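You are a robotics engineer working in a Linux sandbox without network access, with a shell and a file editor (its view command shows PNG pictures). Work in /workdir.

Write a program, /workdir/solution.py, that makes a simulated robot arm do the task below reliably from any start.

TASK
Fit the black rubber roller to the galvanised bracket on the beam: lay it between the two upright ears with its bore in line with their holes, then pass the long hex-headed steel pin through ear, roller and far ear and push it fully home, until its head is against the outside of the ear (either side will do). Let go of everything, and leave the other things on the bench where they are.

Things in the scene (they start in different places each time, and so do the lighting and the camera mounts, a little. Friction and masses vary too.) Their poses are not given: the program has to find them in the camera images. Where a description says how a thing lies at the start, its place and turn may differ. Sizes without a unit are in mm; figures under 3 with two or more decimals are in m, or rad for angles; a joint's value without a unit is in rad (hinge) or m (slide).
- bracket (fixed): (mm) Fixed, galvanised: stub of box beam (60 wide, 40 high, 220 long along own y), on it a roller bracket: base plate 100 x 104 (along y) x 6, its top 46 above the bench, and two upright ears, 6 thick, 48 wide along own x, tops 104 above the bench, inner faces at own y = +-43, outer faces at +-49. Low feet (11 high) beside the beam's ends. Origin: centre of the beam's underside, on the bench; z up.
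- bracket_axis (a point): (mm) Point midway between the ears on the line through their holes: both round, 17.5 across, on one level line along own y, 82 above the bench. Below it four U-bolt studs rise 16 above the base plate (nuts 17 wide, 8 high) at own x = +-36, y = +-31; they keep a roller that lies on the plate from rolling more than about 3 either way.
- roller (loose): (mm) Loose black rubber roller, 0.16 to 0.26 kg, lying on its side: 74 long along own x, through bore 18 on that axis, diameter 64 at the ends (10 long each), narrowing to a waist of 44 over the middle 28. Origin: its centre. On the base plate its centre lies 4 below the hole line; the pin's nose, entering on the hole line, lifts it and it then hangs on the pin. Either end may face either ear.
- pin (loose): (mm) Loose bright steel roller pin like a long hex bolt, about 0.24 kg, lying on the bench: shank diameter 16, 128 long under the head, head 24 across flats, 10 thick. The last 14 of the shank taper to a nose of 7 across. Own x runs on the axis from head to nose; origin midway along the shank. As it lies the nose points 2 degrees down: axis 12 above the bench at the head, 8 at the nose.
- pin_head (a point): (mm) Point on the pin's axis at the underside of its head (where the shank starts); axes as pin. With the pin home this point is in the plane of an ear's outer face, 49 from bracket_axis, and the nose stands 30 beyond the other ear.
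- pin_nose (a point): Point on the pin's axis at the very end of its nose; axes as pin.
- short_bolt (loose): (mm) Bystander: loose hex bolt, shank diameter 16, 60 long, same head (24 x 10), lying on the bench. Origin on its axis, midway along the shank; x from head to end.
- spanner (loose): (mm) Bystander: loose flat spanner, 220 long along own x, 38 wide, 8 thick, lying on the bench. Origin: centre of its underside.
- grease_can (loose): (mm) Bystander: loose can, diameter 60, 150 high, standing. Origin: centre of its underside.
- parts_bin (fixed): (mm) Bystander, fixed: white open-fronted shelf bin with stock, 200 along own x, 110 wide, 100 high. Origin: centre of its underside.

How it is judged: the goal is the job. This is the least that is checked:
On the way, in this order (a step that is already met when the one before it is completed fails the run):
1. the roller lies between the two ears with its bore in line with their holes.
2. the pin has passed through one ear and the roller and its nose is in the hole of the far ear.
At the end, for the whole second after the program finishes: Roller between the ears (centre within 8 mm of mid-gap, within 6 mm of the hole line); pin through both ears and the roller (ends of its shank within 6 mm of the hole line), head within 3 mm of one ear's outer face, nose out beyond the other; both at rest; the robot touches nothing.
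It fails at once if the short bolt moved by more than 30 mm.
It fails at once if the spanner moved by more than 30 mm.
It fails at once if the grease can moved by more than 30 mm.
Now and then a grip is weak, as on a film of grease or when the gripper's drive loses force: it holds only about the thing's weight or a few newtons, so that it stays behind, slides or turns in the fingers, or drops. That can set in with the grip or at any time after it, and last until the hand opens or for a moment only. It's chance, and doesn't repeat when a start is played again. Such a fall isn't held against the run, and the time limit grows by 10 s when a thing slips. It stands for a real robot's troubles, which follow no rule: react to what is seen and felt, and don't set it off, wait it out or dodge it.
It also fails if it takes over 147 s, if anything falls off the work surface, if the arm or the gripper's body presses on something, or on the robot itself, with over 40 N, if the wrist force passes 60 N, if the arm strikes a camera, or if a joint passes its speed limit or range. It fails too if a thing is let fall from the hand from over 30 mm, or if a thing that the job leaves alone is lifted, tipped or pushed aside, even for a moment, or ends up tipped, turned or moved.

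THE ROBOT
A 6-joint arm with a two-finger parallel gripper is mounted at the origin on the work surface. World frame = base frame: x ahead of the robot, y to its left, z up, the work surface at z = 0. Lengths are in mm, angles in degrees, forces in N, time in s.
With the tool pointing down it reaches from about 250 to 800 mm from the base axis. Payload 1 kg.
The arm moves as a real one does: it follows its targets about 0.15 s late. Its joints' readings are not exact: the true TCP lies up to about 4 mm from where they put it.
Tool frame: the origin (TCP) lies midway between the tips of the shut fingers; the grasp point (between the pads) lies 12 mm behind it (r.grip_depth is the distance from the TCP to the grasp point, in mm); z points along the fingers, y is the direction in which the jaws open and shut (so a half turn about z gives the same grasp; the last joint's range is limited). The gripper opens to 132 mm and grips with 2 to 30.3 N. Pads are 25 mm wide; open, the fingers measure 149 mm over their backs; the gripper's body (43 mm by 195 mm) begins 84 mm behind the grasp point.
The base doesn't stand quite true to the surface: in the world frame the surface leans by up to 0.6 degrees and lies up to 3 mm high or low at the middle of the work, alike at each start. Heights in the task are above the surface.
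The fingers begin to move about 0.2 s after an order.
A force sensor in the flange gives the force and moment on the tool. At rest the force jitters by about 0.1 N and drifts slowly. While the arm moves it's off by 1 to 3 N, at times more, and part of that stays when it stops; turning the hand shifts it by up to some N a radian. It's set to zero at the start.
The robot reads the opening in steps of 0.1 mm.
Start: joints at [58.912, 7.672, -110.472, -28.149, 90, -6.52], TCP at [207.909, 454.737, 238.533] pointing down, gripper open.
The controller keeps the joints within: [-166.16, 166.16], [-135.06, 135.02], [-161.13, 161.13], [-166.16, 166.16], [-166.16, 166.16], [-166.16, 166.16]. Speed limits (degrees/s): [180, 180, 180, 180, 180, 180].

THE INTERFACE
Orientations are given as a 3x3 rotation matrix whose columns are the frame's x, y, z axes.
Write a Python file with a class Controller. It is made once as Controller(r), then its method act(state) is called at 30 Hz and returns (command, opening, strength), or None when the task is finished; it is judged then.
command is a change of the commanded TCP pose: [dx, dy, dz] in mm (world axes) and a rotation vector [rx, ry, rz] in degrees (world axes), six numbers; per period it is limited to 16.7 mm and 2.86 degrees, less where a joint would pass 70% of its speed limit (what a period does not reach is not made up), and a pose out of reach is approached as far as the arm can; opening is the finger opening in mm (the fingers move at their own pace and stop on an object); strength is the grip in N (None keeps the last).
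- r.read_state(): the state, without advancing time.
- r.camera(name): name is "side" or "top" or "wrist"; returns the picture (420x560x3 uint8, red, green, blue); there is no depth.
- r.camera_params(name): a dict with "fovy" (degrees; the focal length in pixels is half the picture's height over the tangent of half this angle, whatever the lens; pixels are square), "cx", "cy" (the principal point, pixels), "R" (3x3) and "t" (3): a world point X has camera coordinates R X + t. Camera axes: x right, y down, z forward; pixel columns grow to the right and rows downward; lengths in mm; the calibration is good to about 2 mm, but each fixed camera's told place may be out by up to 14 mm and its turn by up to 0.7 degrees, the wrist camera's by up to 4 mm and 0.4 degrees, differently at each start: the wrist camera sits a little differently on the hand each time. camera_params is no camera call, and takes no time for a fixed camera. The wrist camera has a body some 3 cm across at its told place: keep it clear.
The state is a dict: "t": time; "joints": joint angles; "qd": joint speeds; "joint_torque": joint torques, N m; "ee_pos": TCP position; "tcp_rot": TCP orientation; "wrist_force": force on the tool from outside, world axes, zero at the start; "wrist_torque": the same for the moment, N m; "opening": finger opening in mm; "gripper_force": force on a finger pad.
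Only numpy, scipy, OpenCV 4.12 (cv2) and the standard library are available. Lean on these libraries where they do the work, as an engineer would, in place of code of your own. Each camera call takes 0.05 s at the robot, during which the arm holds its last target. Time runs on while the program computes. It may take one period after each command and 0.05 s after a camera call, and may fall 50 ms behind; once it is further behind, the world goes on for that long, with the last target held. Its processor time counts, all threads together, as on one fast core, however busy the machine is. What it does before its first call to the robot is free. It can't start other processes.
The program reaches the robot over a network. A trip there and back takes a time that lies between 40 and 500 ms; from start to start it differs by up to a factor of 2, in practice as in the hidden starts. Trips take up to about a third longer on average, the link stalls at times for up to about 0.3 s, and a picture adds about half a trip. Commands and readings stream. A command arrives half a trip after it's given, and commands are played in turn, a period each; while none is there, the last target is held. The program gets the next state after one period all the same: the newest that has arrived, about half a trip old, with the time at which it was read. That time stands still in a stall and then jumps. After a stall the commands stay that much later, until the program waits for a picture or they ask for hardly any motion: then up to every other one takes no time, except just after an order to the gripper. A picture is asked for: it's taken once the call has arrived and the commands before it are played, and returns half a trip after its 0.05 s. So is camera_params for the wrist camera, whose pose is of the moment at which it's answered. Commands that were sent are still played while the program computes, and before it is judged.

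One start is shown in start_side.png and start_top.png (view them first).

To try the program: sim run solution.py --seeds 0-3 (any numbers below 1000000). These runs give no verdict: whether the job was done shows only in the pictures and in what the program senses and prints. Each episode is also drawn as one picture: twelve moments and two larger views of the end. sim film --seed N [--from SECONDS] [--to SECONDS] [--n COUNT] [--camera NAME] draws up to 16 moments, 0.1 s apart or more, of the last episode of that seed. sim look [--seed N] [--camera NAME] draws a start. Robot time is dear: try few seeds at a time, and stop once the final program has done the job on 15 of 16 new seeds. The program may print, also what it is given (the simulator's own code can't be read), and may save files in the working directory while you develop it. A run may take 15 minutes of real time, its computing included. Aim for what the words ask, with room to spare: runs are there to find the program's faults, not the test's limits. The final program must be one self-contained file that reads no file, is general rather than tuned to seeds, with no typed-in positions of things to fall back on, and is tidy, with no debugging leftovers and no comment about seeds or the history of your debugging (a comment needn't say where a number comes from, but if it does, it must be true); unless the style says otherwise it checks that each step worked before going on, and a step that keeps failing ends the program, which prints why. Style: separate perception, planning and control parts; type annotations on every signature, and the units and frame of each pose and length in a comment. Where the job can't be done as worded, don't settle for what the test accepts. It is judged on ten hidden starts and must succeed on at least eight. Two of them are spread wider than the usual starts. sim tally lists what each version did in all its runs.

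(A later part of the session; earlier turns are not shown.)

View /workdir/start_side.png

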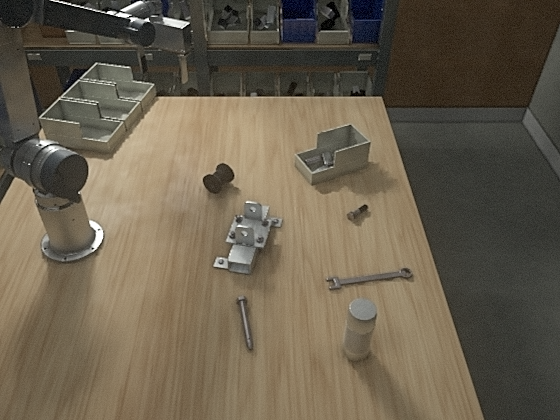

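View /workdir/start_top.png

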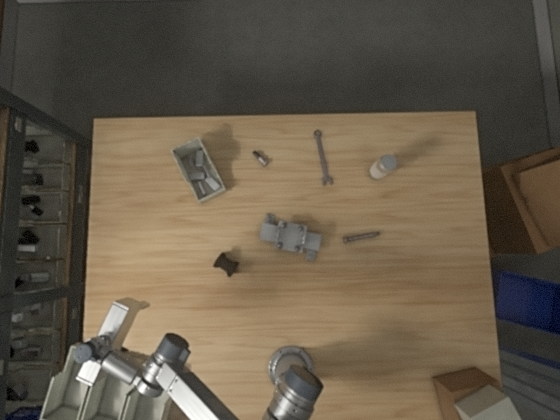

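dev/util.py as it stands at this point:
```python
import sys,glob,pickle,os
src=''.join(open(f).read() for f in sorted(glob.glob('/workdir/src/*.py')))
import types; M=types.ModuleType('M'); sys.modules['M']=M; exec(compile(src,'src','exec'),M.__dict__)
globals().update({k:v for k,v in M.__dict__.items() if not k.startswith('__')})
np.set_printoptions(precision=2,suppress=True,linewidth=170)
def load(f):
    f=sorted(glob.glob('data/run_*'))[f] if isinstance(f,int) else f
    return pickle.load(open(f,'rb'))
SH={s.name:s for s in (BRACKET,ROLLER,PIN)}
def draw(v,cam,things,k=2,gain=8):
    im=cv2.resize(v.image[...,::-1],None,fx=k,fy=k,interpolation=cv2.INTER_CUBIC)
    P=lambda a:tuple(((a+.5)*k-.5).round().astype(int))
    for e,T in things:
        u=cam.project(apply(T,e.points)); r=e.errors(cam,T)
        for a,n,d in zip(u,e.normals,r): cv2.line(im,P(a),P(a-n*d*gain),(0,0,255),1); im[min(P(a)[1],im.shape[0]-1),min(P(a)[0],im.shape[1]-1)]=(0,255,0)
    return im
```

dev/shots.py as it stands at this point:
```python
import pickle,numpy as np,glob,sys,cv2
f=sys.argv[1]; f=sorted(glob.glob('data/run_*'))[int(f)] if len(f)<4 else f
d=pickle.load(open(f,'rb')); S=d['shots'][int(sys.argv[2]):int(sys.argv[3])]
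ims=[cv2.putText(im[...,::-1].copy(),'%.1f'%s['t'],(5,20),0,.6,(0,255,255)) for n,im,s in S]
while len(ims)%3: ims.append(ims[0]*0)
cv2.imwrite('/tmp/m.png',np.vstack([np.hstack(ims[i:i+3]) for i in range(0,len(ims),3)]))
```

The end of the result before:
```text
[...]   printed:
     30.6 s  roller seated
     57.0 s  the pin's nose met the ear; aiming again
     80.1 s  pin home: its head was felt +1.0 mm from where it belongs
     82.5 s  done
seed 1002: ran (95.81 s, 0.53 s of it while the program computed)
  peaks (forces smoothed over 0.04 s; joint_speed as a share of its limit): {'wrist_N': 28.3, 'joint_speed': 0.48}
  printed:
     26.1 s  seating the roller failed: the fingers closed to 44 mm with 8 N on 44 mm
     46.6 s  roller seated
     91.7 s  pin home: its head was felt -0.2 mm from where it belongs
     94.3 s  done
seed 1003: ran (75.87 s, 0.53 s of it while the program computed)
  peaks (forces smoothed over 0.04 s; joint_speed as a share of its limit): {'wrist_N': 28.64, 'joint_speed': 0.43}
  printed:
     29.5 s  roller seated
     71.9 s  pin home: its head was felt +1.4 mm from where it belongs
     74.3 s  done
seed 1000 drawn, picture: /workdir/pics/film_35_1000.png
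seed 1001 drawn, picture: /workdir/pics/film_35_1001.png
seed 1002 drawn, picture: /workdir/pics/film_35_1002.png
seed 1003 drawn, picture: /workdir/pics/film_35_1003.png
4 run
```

```bash
cd /workdir; cat > dev/ends.py <<'E'
import sys,glob,cv2,numpy as np,os
ims=[]
for s in sys.argv[1:]:
    f=max(glob.glob(f'pics/film_*_{s}.png'),key=os.path.getmtime); im=cv2.imread(f)[675:].copy(); cv2.putText(im,s,(10,40),0,1,(0,255,255),2); ims.append(im[:,:600])
while len(ims)%2: ims.append(ims[0]*0)
cv2.imwrite('/tmp/m.png',np.vstack([np.hstack(ims[i:i+2]) for i in range(0,len(ims),2)]))
E
python3 dev/ends.py 1000 1001 1002 1003; sim film --seed 1001 --from 44 --to 62 --n 12 --camera wrist
```

View /tmp/m.png

View /workdir/pics/part_7_1001.png

```text
picture: /workdir/pics/part_7_1001.png
```

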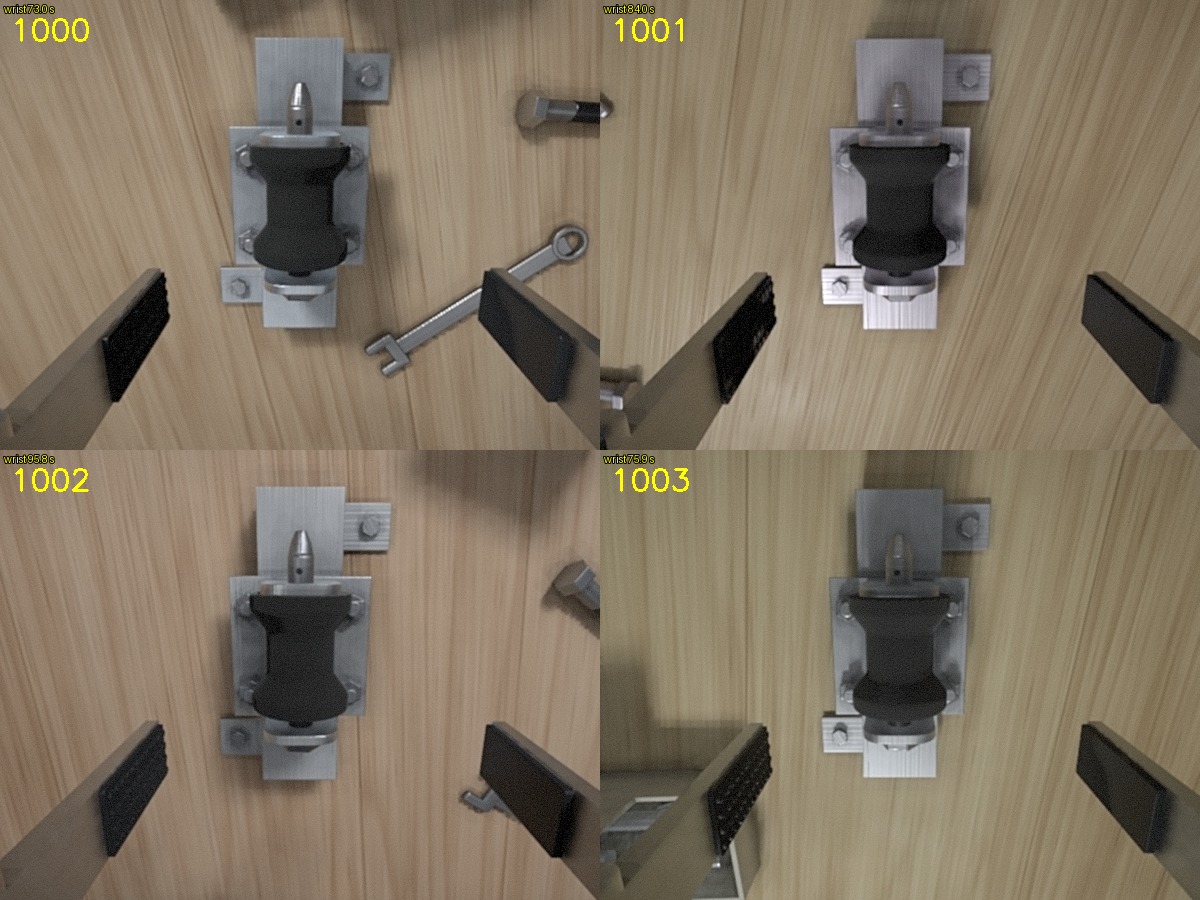

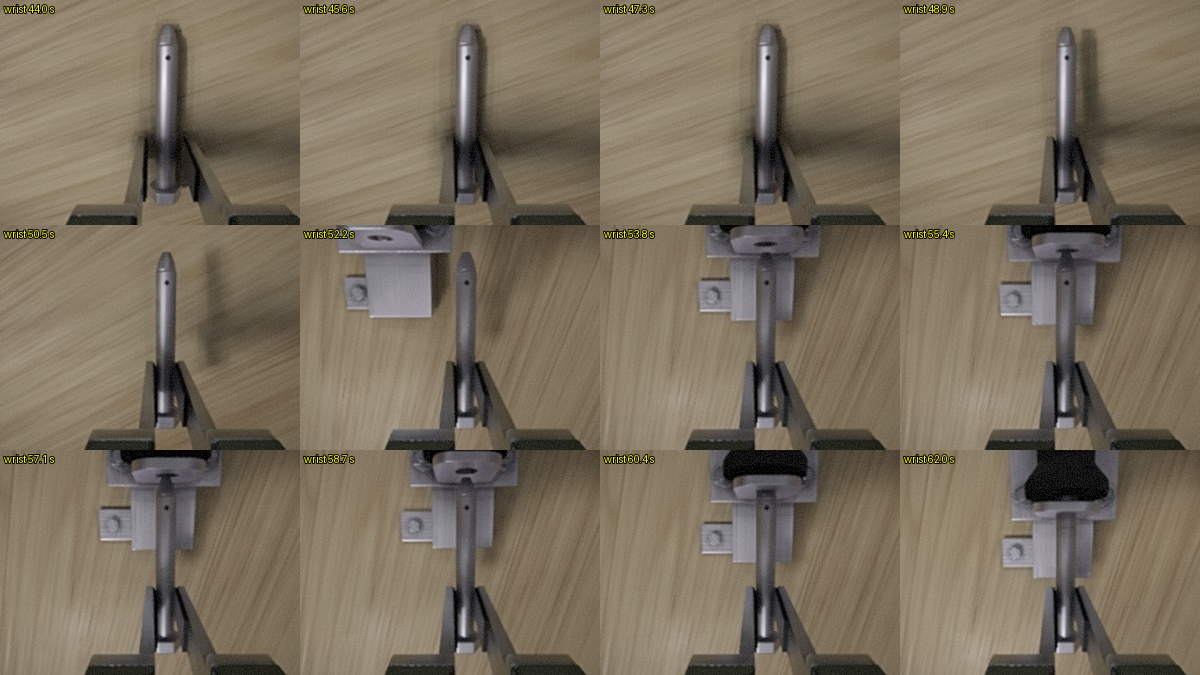

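```bash
cd /workdir; sim run solution.py --seeds 1004-1007 | grep -v drawn; python3 dev/ends.py 1004 1005 1006 1007
```

View /tmp/m.png

```text
seed 1004: ran (84.56 s, 0.93 s of it while the program computed)
  peaks (forces smoothed over 0.04 s; joint_speed as a share of its limit): {'wrist_N': 29.1, 'joint_speed': 0.43}
  printed:
     31.5 s  seating the roller failed: the roller is not in line between the ears
     80.5 s  pin home: its head was felt -0.6 mm from where it belongs
     83.0 s  done
seed 1005: ran (95.64 s, 0.67 s of it while the program computed)
  peaks (forces smoothed over 0.04 s; joint_speed as a share of its limit): {'wrist_N': 28.12, 'joint_speed': 0.48}
  printed:
     31.5 s  roller seated
     48.1 s  fitting the pin failed: it slipped out of the fingers
     91.4 s  pin home: its head was felt -0.4 mm from where it belongs
     94.0 s  done
seed 1006: ran (88.04 s, 0.53 s of it while the program computed)
  peaks (forces smoothed over 0.04 s; joint_speed as a share of its limit): {'wrist_N': 31.53, 'joint_speed': 0.54}
  printed:
     34.4 s  roller seated
     83.8 s  pin home: its head was felt -0.5 mm from where it belongs
     86.5 s  done
seed 1007: ran (73.74 s, 0.53 s of it while the program computed)
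  peaks (forces smoothed over 0.04 s; joint_speed as a share of its limit): {'wrist_N': 18.36, 'joint_speed': 0.43}
  printed:
     32.0 s  roller seated
     69.9 s  pin home: its head was felt -0.4 mm from where it belongs
     72.3 s  done
4 run
```

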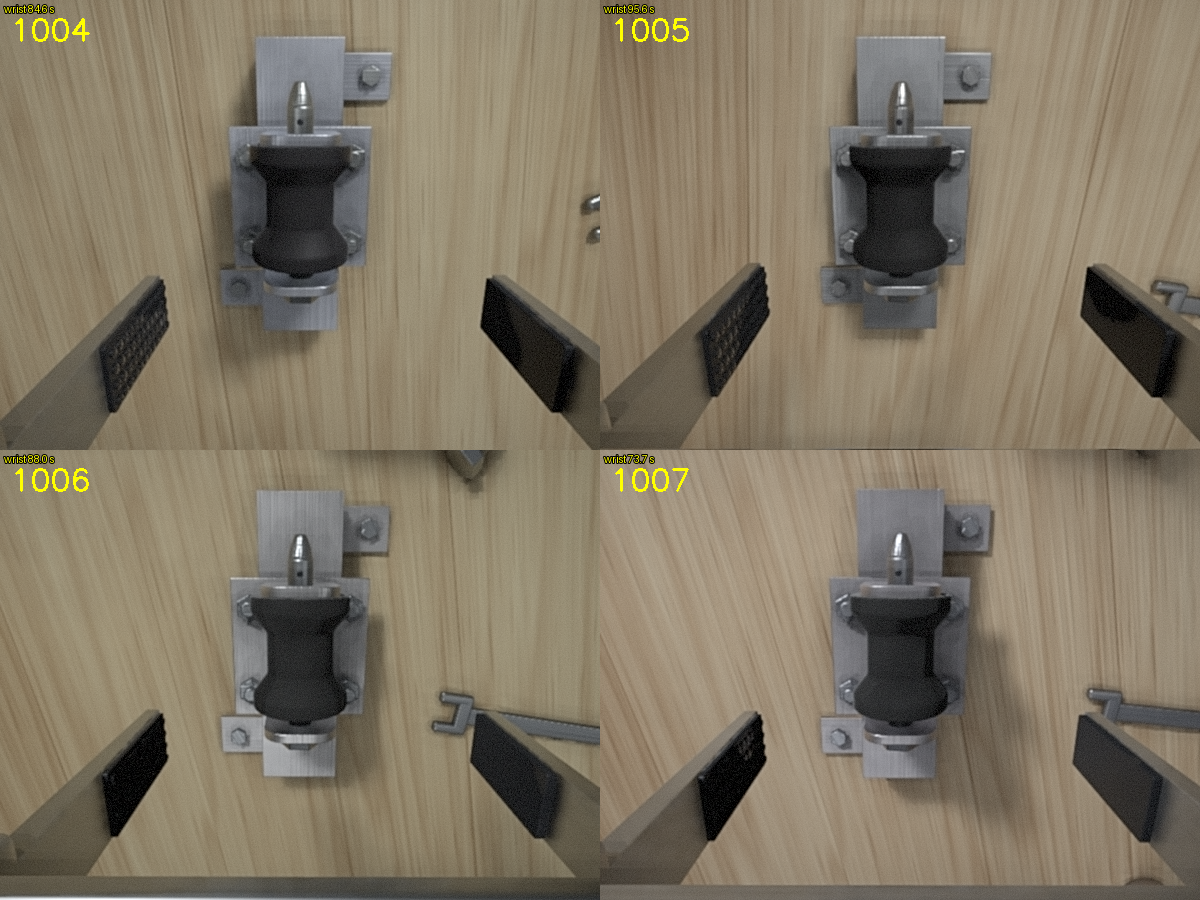

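```bash
cd /workdir; sim film --seed 1004 --from 26 --to 37 --n 12 --camera wrist; sim run solution.py --seeds 1008-1011 | grep -v drawn; python3 dev/ends.py 1008 1009 1010 1011
```

View /workdir/pics/part_8_1004.png

View /tmp/m.png

```text
picture: /workdir/pics/part_8_1004.png
seed 1008: ran (95.38 s, 0.6 s of it while the program computed)
  peaks (forces smoothed over 0.04 s; joint_speed as a share of its limit): {'wrist_N': 34.78, 'joint_speed': 0.44}
  printed:
     35.0 s  roller seated
     91.1 s  pin home: its head was felt -0.6 mm from where it belongs
     93.8 s  done
seed 1009: ran (77.73 s, 0.53 s of it while the program computed)
  peaks (forces smoothed over 0.04 s; joint_speed as a share of its limit): {'wrist_N': 21.19, 'joint_speed': 0.44}
  printed:
     32.9 s  roller seated
     73.8 s  pin home: its head was felt +1.4 mm from where it belongs
     76.2 s  done
seed 1010: ran (76.02 s, 0.53 s of it while the program computed)
  peaks (forces smoothed over 0.04 s; joint_speed as a share of its limit): {'wrist_N': 20.64, 'joint_speed': 0.55}
  printed:
     31.0 s  roller seated
     72.1 s  pin home: its head was felt -0.5 mm from where it belongs
     74.6 s  done
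seed 1011: ran (92.32 s, 0.54 s of it while the program computed)
  peaks (forces smoothed over 0.04 s; joint_speed as a share of its limit): {'wrist_N': 23.08, 'joint_speed': 0.43}
  printed:
     36.8 s  roller seated
     60.7 s  the pin's nose met the ear; aiming again
     88.1 s  pin home: its head was felt -0.3 mm from where it belongs
     90.7 s  done
4 run
```

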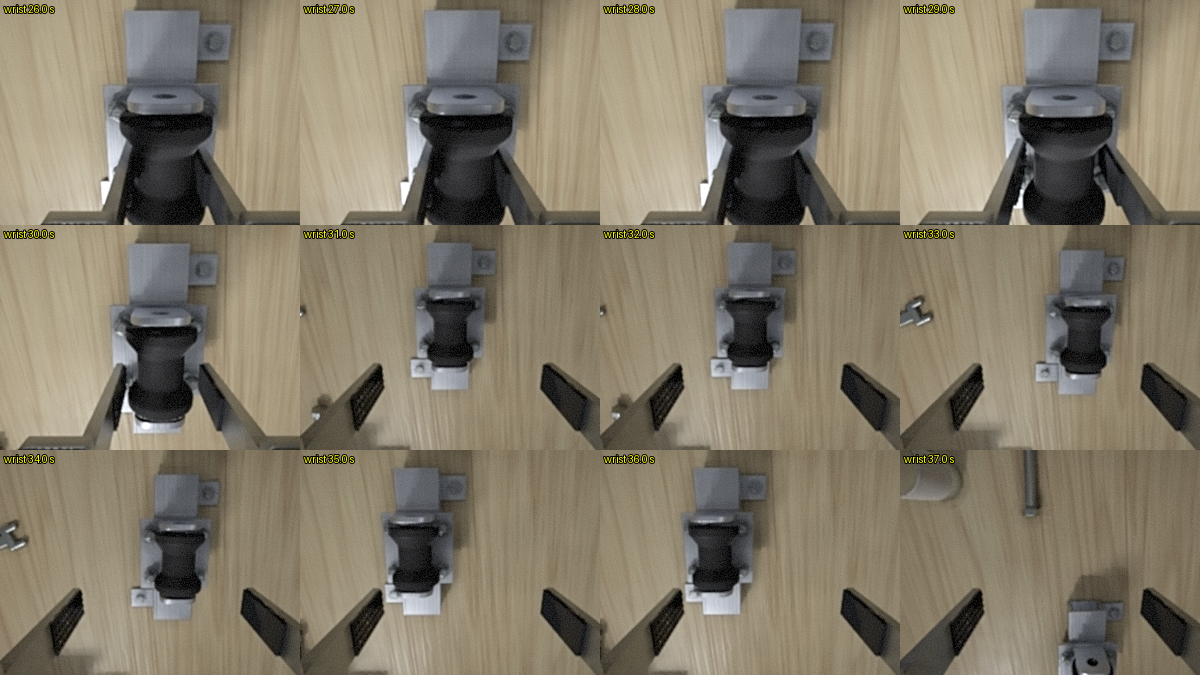

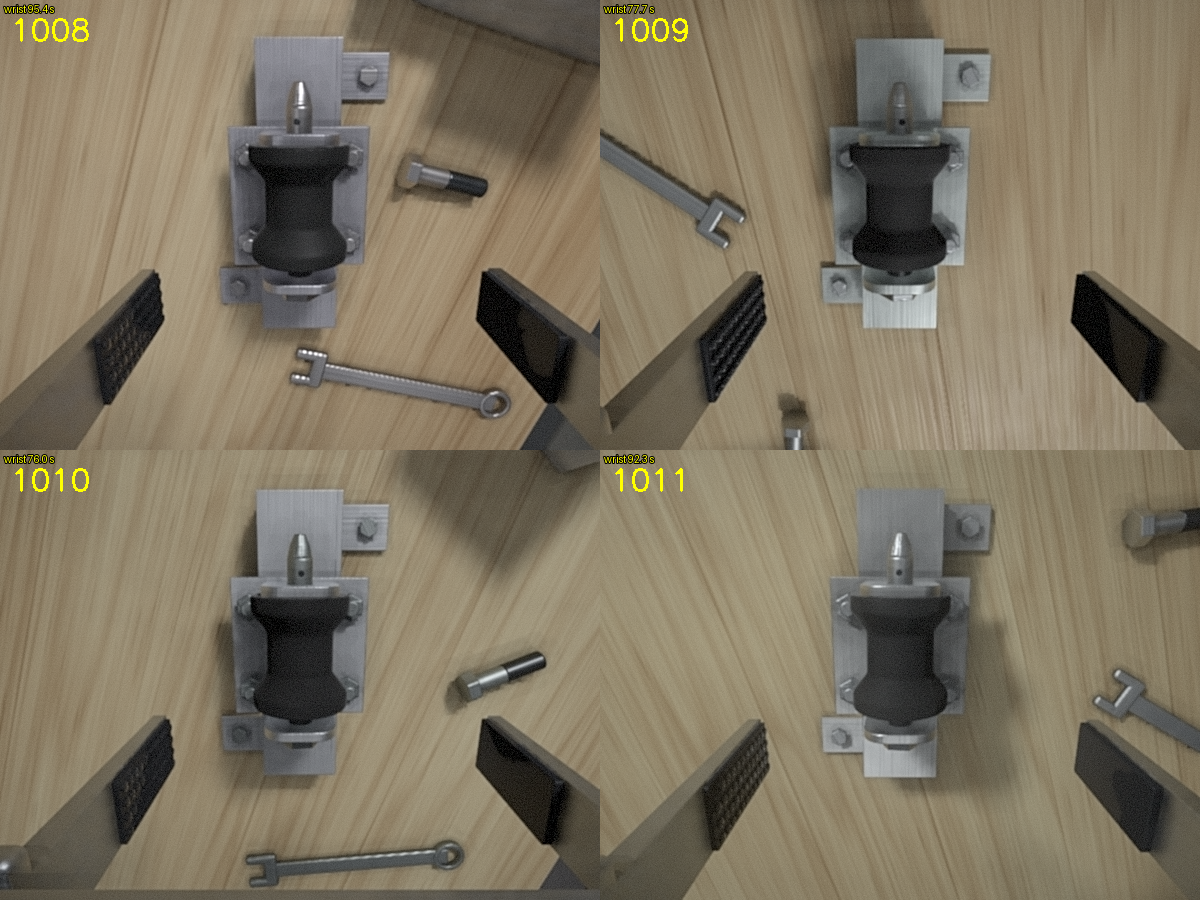

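```bash
cd /workdir; sim run solution.py --seeds 1012-1015 | grep -v drawn; python3 dev/ends.py 1012 1013 1014 1015; sim tally | tail -16; md5sum solution.py
```

View /tmp/m.png

```text
seed 1012: ran (82.88 s, 0.54 s of it while the program computed)
  peaks (forces smoothed over 0.04 s; joint_speed as a share of its limit): {'wrist_N': 28.46, 'joint_speed': 0.43}
  printed:
     31.6 s  roller seated
     78.8 s  pin home: its head was felt +1.3 mm from where it belongs
     81.3 s  done
seed 1013: ran (86.78 s, 0.51 s of it while the program computed)
  peaks (forces smoothed over 0.04 s; joint_speed as a share of its limit): {'wrist_N': 26.67, 'joint_speed': 0.43}
  printed:
     34.7 s  roller seated
     82.6 s  pin home: its head was felt +1.4 mm from where it belongs
     85.2 s  done
seed 1014: ran (78.39 s, 0.59 s of it while the program computed)
  peaks (forces smoothed over 0.04 s; joint_speed as a share of its limit): {'wrist_N': 28.35, 'joint_speed': 0.51}
  printed:
     30.6 s  roller seated
     74.5 s  pin home: its head was felt +1.1 mm from where it belongs
     76.9 s  done
seed 1015: ran (76.12 s, 0.58 s of it while the program computed)
  peaks (forces smoothed over 0.04 s; joint_speed as a share of its limit): {'wrist_N': 23.87, 'joint_speed': 0.54}
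  printed:
     29.1 s  roller seated
     72.2 s  pin home: its head was felt -0.2 mm from where it belongs
     74.7 s  done
4 run
versions 1-10: 20 runs
version 11, dev/fault_14.py: 1 runs, on seeds 14; peak wrist force 17 N, highest fall 11 mm, largest shift of a thing to be left alone 0 mm
version 12, dev/fault_15.py: 1 runs, on seeds 15; peak wrist force 26 N, highest fall 14 mm, largest shift of a thing to be left alone 0 mm
version 13, dev/fault_16.py: 1 runs, on seeds 16; peak wrist force 63 N, highest fall 5 mm, largest shift of a thing to be left alone 0 mm
version 14, dev/logged.py: 1 runs, on seeds 16; peak wrist force 43 N, highest fall 0 mm, largest shift of a thing to be left alone 0 mm
version 15, dev/fault_14.py: 1 runs, on seeds 14; peak wrist force 19 N, highest fall 10 mm, largest shift of a thing to be left alone 0 mm
version 16, dev/fault_17.py: 1 runs, on seeds 17; peak wrist force 36 N, highest fall 2 mm, largest shift of a thing to be left alone 0 mm
version 17, dev/fault_14.py: 1 runs, on seeds 14; peak wrist force 20 N, highest fall 11 mm, largest shift of a thing to be left alone 0 mm
version 18, dev/fault_18.py: 1 runs, on seeds 18; peak wrist force 34 N, highest fall 2 mm, largest shift of a thing to be left alone 0 mm
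version 19, dev/fault_14.py: 1 runs, on seeds 14; peak wrist force 23 N, highest fall 10 mm, largest shift of a thing to be left alone 3 mm
version 20, dev/fault_19.py: 1 runs, on seeds 19; peak wrist force 24 N, highest fall 30 mm, largest shift of a thing to be left alone 0 mm
version 21, dev/fault_20.py: 1 runs, on seeds 20; peak wrist force 25 N, highest fall 0 mm, largest shift of a thing to be left alone 0 mm
version 22, solution.py as it stands: 16 runs, on seeds 1000-1015; peak wrist force 35 N, highest fall 6 mm, largest shift of a thing to be left alone 0 mm
0ccb913731a9d9c7b1e0e11b43e1fd32  solution.py
```

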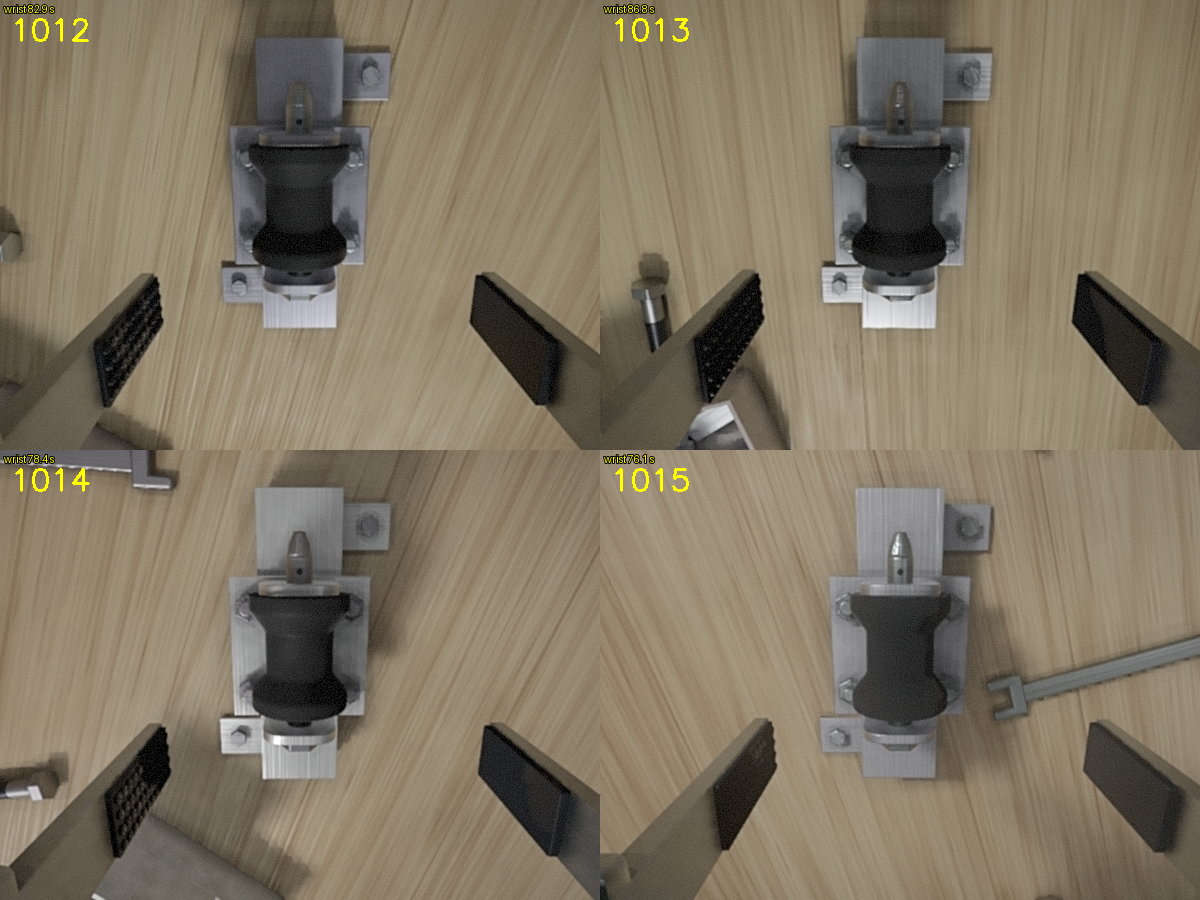

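```bash
cd /workdir; sim film --seed 14 --from 60 --to 78 --n 16 --camera side; sim film --seed 14 --from 50 --to 90 --n 16 --camera top
```

View /workdir/pics/part_9_14.png

```text
picture: /workdir/pics/part_9_14.png
picture: /workdir/pics/part_10_14.png
```

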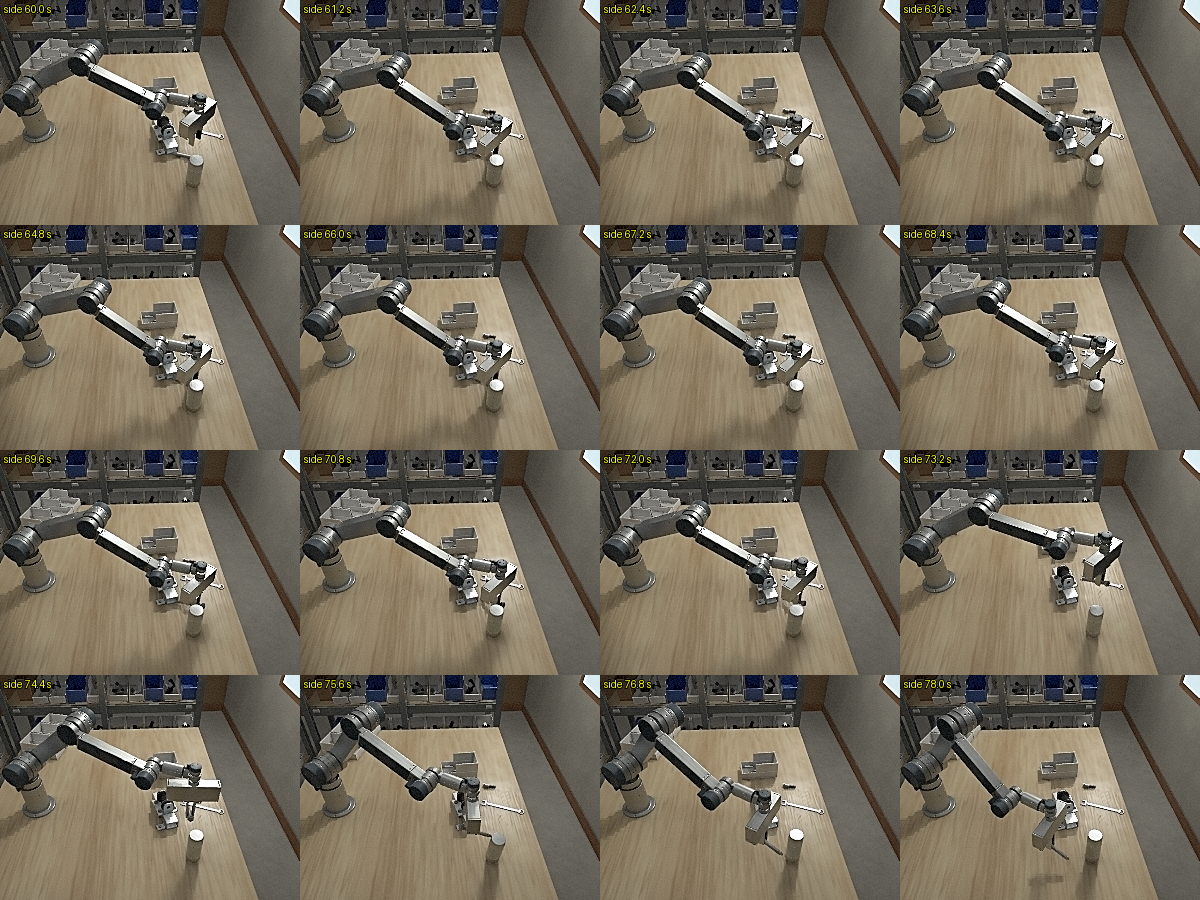

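```bash
cd /workdir; sim film --seed 14 --from 66.5 --to 69.5 --n 4 --camera side; sim film --seed 14 --from 75.4 --to 77.2 --n 4 --camera side; sim film --seed 14 --from 40 --to 100 --n 4 --camera side; python3 - <<'E'
import cv2,numpy as np
rows=[]
for k in (11,12,13):
    im=cv2.imread(f'pics/part_{k}_14.png')
    rows.append(np.hstack([cv2.resize(im[y+230:y+390,x+320:x+460],None,fx=2.4,fy=2.4,interpolation=cv2.INTER_CUBIC) for y in (0,450) for x in (0,600)]))
cv2.imwrite('/tmp/m.png',np.vstack(rows))
E
python3 - <<'E'
import sys;sys.path.insert(0,'dev')
from util import *
d=load('data/run_217074712.pkl')
n,im,s=d['shots'][0]
top=Camera.from_params(d['params']['top'][0],420,np.eye(4))
h=pose(s['ee_pos']);h[:3,:3]=s['tcp_rot']
f=survey(View(im,np.eye(4)),top,h,(BRACKET,BIN,ROLLER,CAN,SPANNER,PIN,BOLT),{})
sc=Scene({k:v[0] for k,v in f.items()}); sc.update(BRACKET,d['fits'][0]['frame']); cam=Camera(*d['fits'][0]['cam2'][:3])
print(sc.poses[CAN][:3,3])
for st,c in d['log'][::9]:
    if 59<st['t']<79:
        h=pose(st['ee_pos']);h[:3,:3]=st['tcp_rot']
        print(round(st['t'],1),'%.0f'%(sc.clearance(apply(h,hand_points(cam,st['opening'])),[k for k in sc.poses if k is not CAN])+14),end=' | ')
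E
```

View /tmp/m.png

```text
picture: /workdir/pics/part_11_14.png
picture: /workdir/pics/part_12_14.png
picture: /workdir/pics/part_13_14.png
[ 737.64 -337.55   -3.64]
59.2 85 | 59.5 74 | 59.8 66 | 60.1 51 | 60.8 33 | 61.2 33 | 61.5 33 | 61.8 33 | 62.0 33 | 62.4 33 | 62.7 33 | 63.0 33 | 63.3 33 | 63.5 33 | 63.9 33 | 64.2 33 | 64.4 33 | 64.8 33 | 65.5 32 | 65.8 32 | 66.1 32 | 66.9 32 | 67.2 32 | 67.5 24 | 67.8 20 | 68.8 20 | 69.2 20 | 69.9 20 | 70.2 20 | 71.0 19 | 71.2 19 | 71.6 19 | 71.9 19 | 72.2 19 | 72.5 27 | 72.8 69 | 73.0 70 | 73.4 74 | 73.7 67 | 74.0 61 | 74.3 52 | 74.6 37 | 74.9 39 | 75.2 47 | 75.5 67 | 75.8 84 | 76.1 91 | 76.3 94 | 76.7 91 | 77.0 91 | 77.3 87 | 77.5 94 | 77.9 92 | 78.2 94 | 78.5 91 |
```

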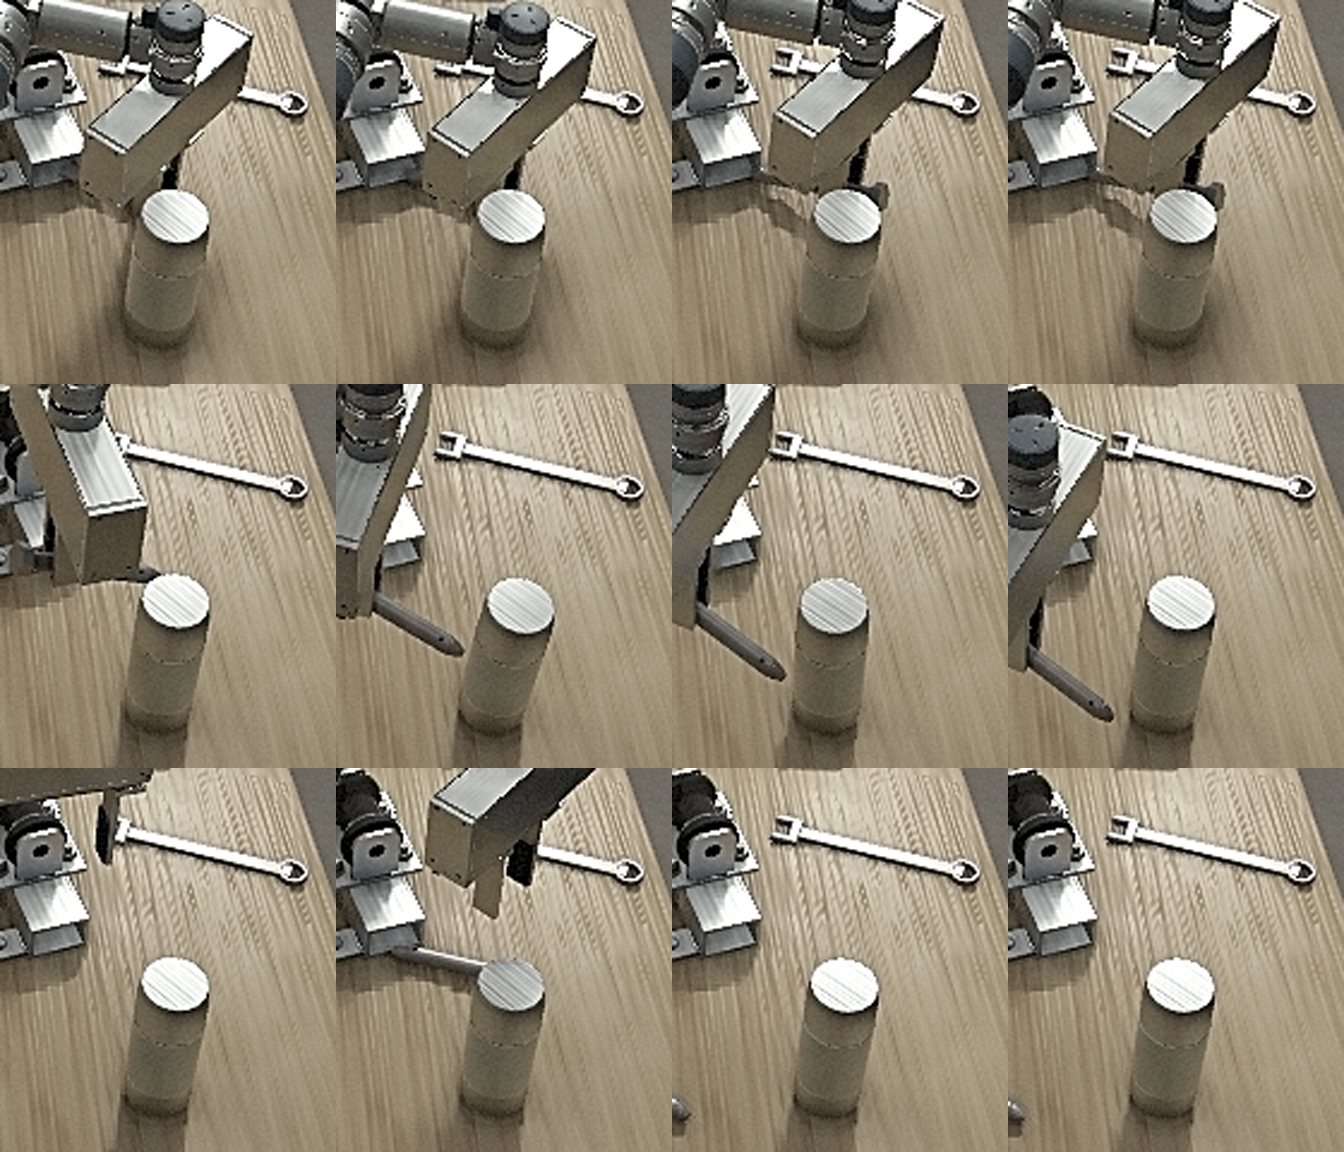

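```bash
cd /workdir; cat > dev/t25.py <<'E'
import sys;sys.path.insert(0,'dev')
from util import *
d=load('data/run_217074712.pkl')
n,im,s=d['shots'][0]
top=Camera.from_params(d['params']['top'][0],420,np.eye(4))
def H(s):
    h=pose(s['ee_pos']);h[:3,:3]=s['tcp_rot']; return h
f=survey(View(im,np.eye(4)),top,H(s),(BRACKET,BIN,ROLLER,CAN,SPANNER,PIN,BOLT),{})
sc=Scene({k:v[0] for k,v in f.items()}); sc.update(BRACKET,d['fits'][0]['frame']); cam=Camera(*d['fits'][0]['cam2'][:3])
g=DOWN@lying((32.5,0,6.5),0,1.8)
if __name__=='__main__':
  for st,c in d['log'][::5]:
    if 73.5<st['t']<79:
        h=H(st); print(round(st['t'],1),h[:3,3],'nose',apply(h@g,(64,0,0)),'%.0f'%(sc.clearance(apply(h,load_points(PIN,g)),[k for k in sc.poses if k is not CAN])+14),st['wrist_force'])
E
python3 dev/t25.py
```

```text
73.6 [ 755.27 -218.42  174.12] nose [ 692.46 -145.18  178.41] 61 [ 1.34  1.07 -2.64]
73.8 [ 749.03 -223.88  174.01] nose [ 694.57 -144.24  178.3 ] 51 [ 1.25  0.27 -3.01]
73.9 [ 741.07 -230.73  174.06] nose [ 698.33 -144.24  178.33] 42 [ 0.35 -0.4  -2.87]
74.1 [ 732.87 -237.77  174.1 ] nose [ 703.07 -146.01  178.35] 36 [ 1.46  1.03 -3.09]
74.2 [ 723.06 -246.2   174.14] nose [ 709.52 -150.67  178.37] 32 [ 1.2   0.51 -2.34]
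74.4 [ 711.73 -255.92  174.17] nose [ 717.44 -159.61  178.37] 27 [ 0.55 -0.53 -2.03]
74.5 [ 702.08 -264.2   174.17] nose [ 724.   -170.24  178.35] 28 [ 0.05  1.7  -3.19]
74.8 [ 685.12 -278.75  174.23] nose [ 733.77 -195.43  178.38] 40 [ 1.05  1.13 -3.2 ]
74.9 [ 674.88 -287.51  174.23] nose [ 737.7  -214.27  178.36] 50 [-1.37  0.41 -3.74]
75.1 [ 660.87 -299.54  174.26] nose [ 739.66 -243.85  178.34] 46 [-0.3   1.24 -3.12]
75.2 [ 647.89 -310.69  174.29] nose [ 737.24 -274.27  178.33] 32 [ 0.04  1.04 -3.58]
75.4 [ 639.01 -318.32  174.28] nose [ 732.92 -296.16  178.28] 24 [ 0.09 -0.66 -3.93]
75.6 [ 625.92 -329.53  174.36] nose [ 722.42 -329.32  178.33] 24 [ 0.34  1.65 -3.14]
75.8 [ 615.75 -338.32  174.31] nose [ 710.78 -355.06  178.25] 24 [ 0.69  1.89 -2.73]
75.9 [ 607.31 -345.58  174.33] nose [ 698.86 -376.08  178.27] 30 [-0.09  1.18 -2.15]
76.1 [ 601.13 -350.85  174.32] nose [ 688.86 -391.03  178.27] 42 [ 0.35  1.62 -2.98]
76.2 [ 597.68 -353.8   174.32] nose [ 682.83 -399.19  178.28] 51 [-0.32  1.98 -2.67]
76.3 [ 595.84 -355.37  174.17] nose [ 679.41 -403.6   178.18] 56 [ 0.31  1.03 -2.49]
76.6 [ 595.42 -356.39  172.74] nose [ 678.26 -405.81  177.32] 57 [-0.12  1.37 -1.49]
76.7 [ 595.15 -356.37  155.29] nose [ 677.94 -405.9   159.74] 53 [ 0.19  1.68 -2.02]
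76.9 [ 594.42 -355.96  136.72] nose [ 677.2  -405.53  140.67] 53 [-0.57  1.56 -2.88]
77.0 [ 594.27 -355.88  120.1 ] nose [ 677.06 -405.46  123.91] 53 [ 0.34  0.88 -2.62]
77.2 [ 593.95 -355.75  112.89] nose [ 676.72 -405.34  116.9 ] 53 [ 0.21  0.86 -1.47]
77.4 [ 586.77 -351.35  104.31] nose [ 669.51 -401.02  107.78] 55 [ 0.28  0.85 -2.9 ]
77.5 [ 580.17 -347.39  100.44] nose [ 662.87 -397.14  104.03] 58 [ 1.3   0.58 -2.22]
77.8 [ 562.09 -336.55   88.04] nose [ 644.79 -386.29   91.6 ] 68 [ 0.54  0.29 -2.79]
77.9 [ 551.39 -330.08   80.57] nose [ 634.09 -379.82   84.07] 75 [ 0.09  0.37 -3.47]
78.1 [ 545.12 -326.35   77.08] nose [ 627.86 -376.01   80.73] 80 [-0.36  1.18 -2.84]
78.2 [ 544.25 -325.99   76.45] nose [ 626.99 -375.61   80.65] 81 [-0.07  0.7  -2.21]
78.3 [ 543.06 -325.37   74.2 ] nose [ 625.8  -374.95   78.93] 82 [-0.3   0.54 -2.13]
78.5 [ 537.56 -321.97   59.17] nose [ 620.32 -371.54   63.54] 86 [-0.01  0.53 -2.86]
78.8 [ 528.48 -316.44   33.69] nose [ 611.26 -366.03   37.65] 94 [-0.23  0.95 -2.  ]
```

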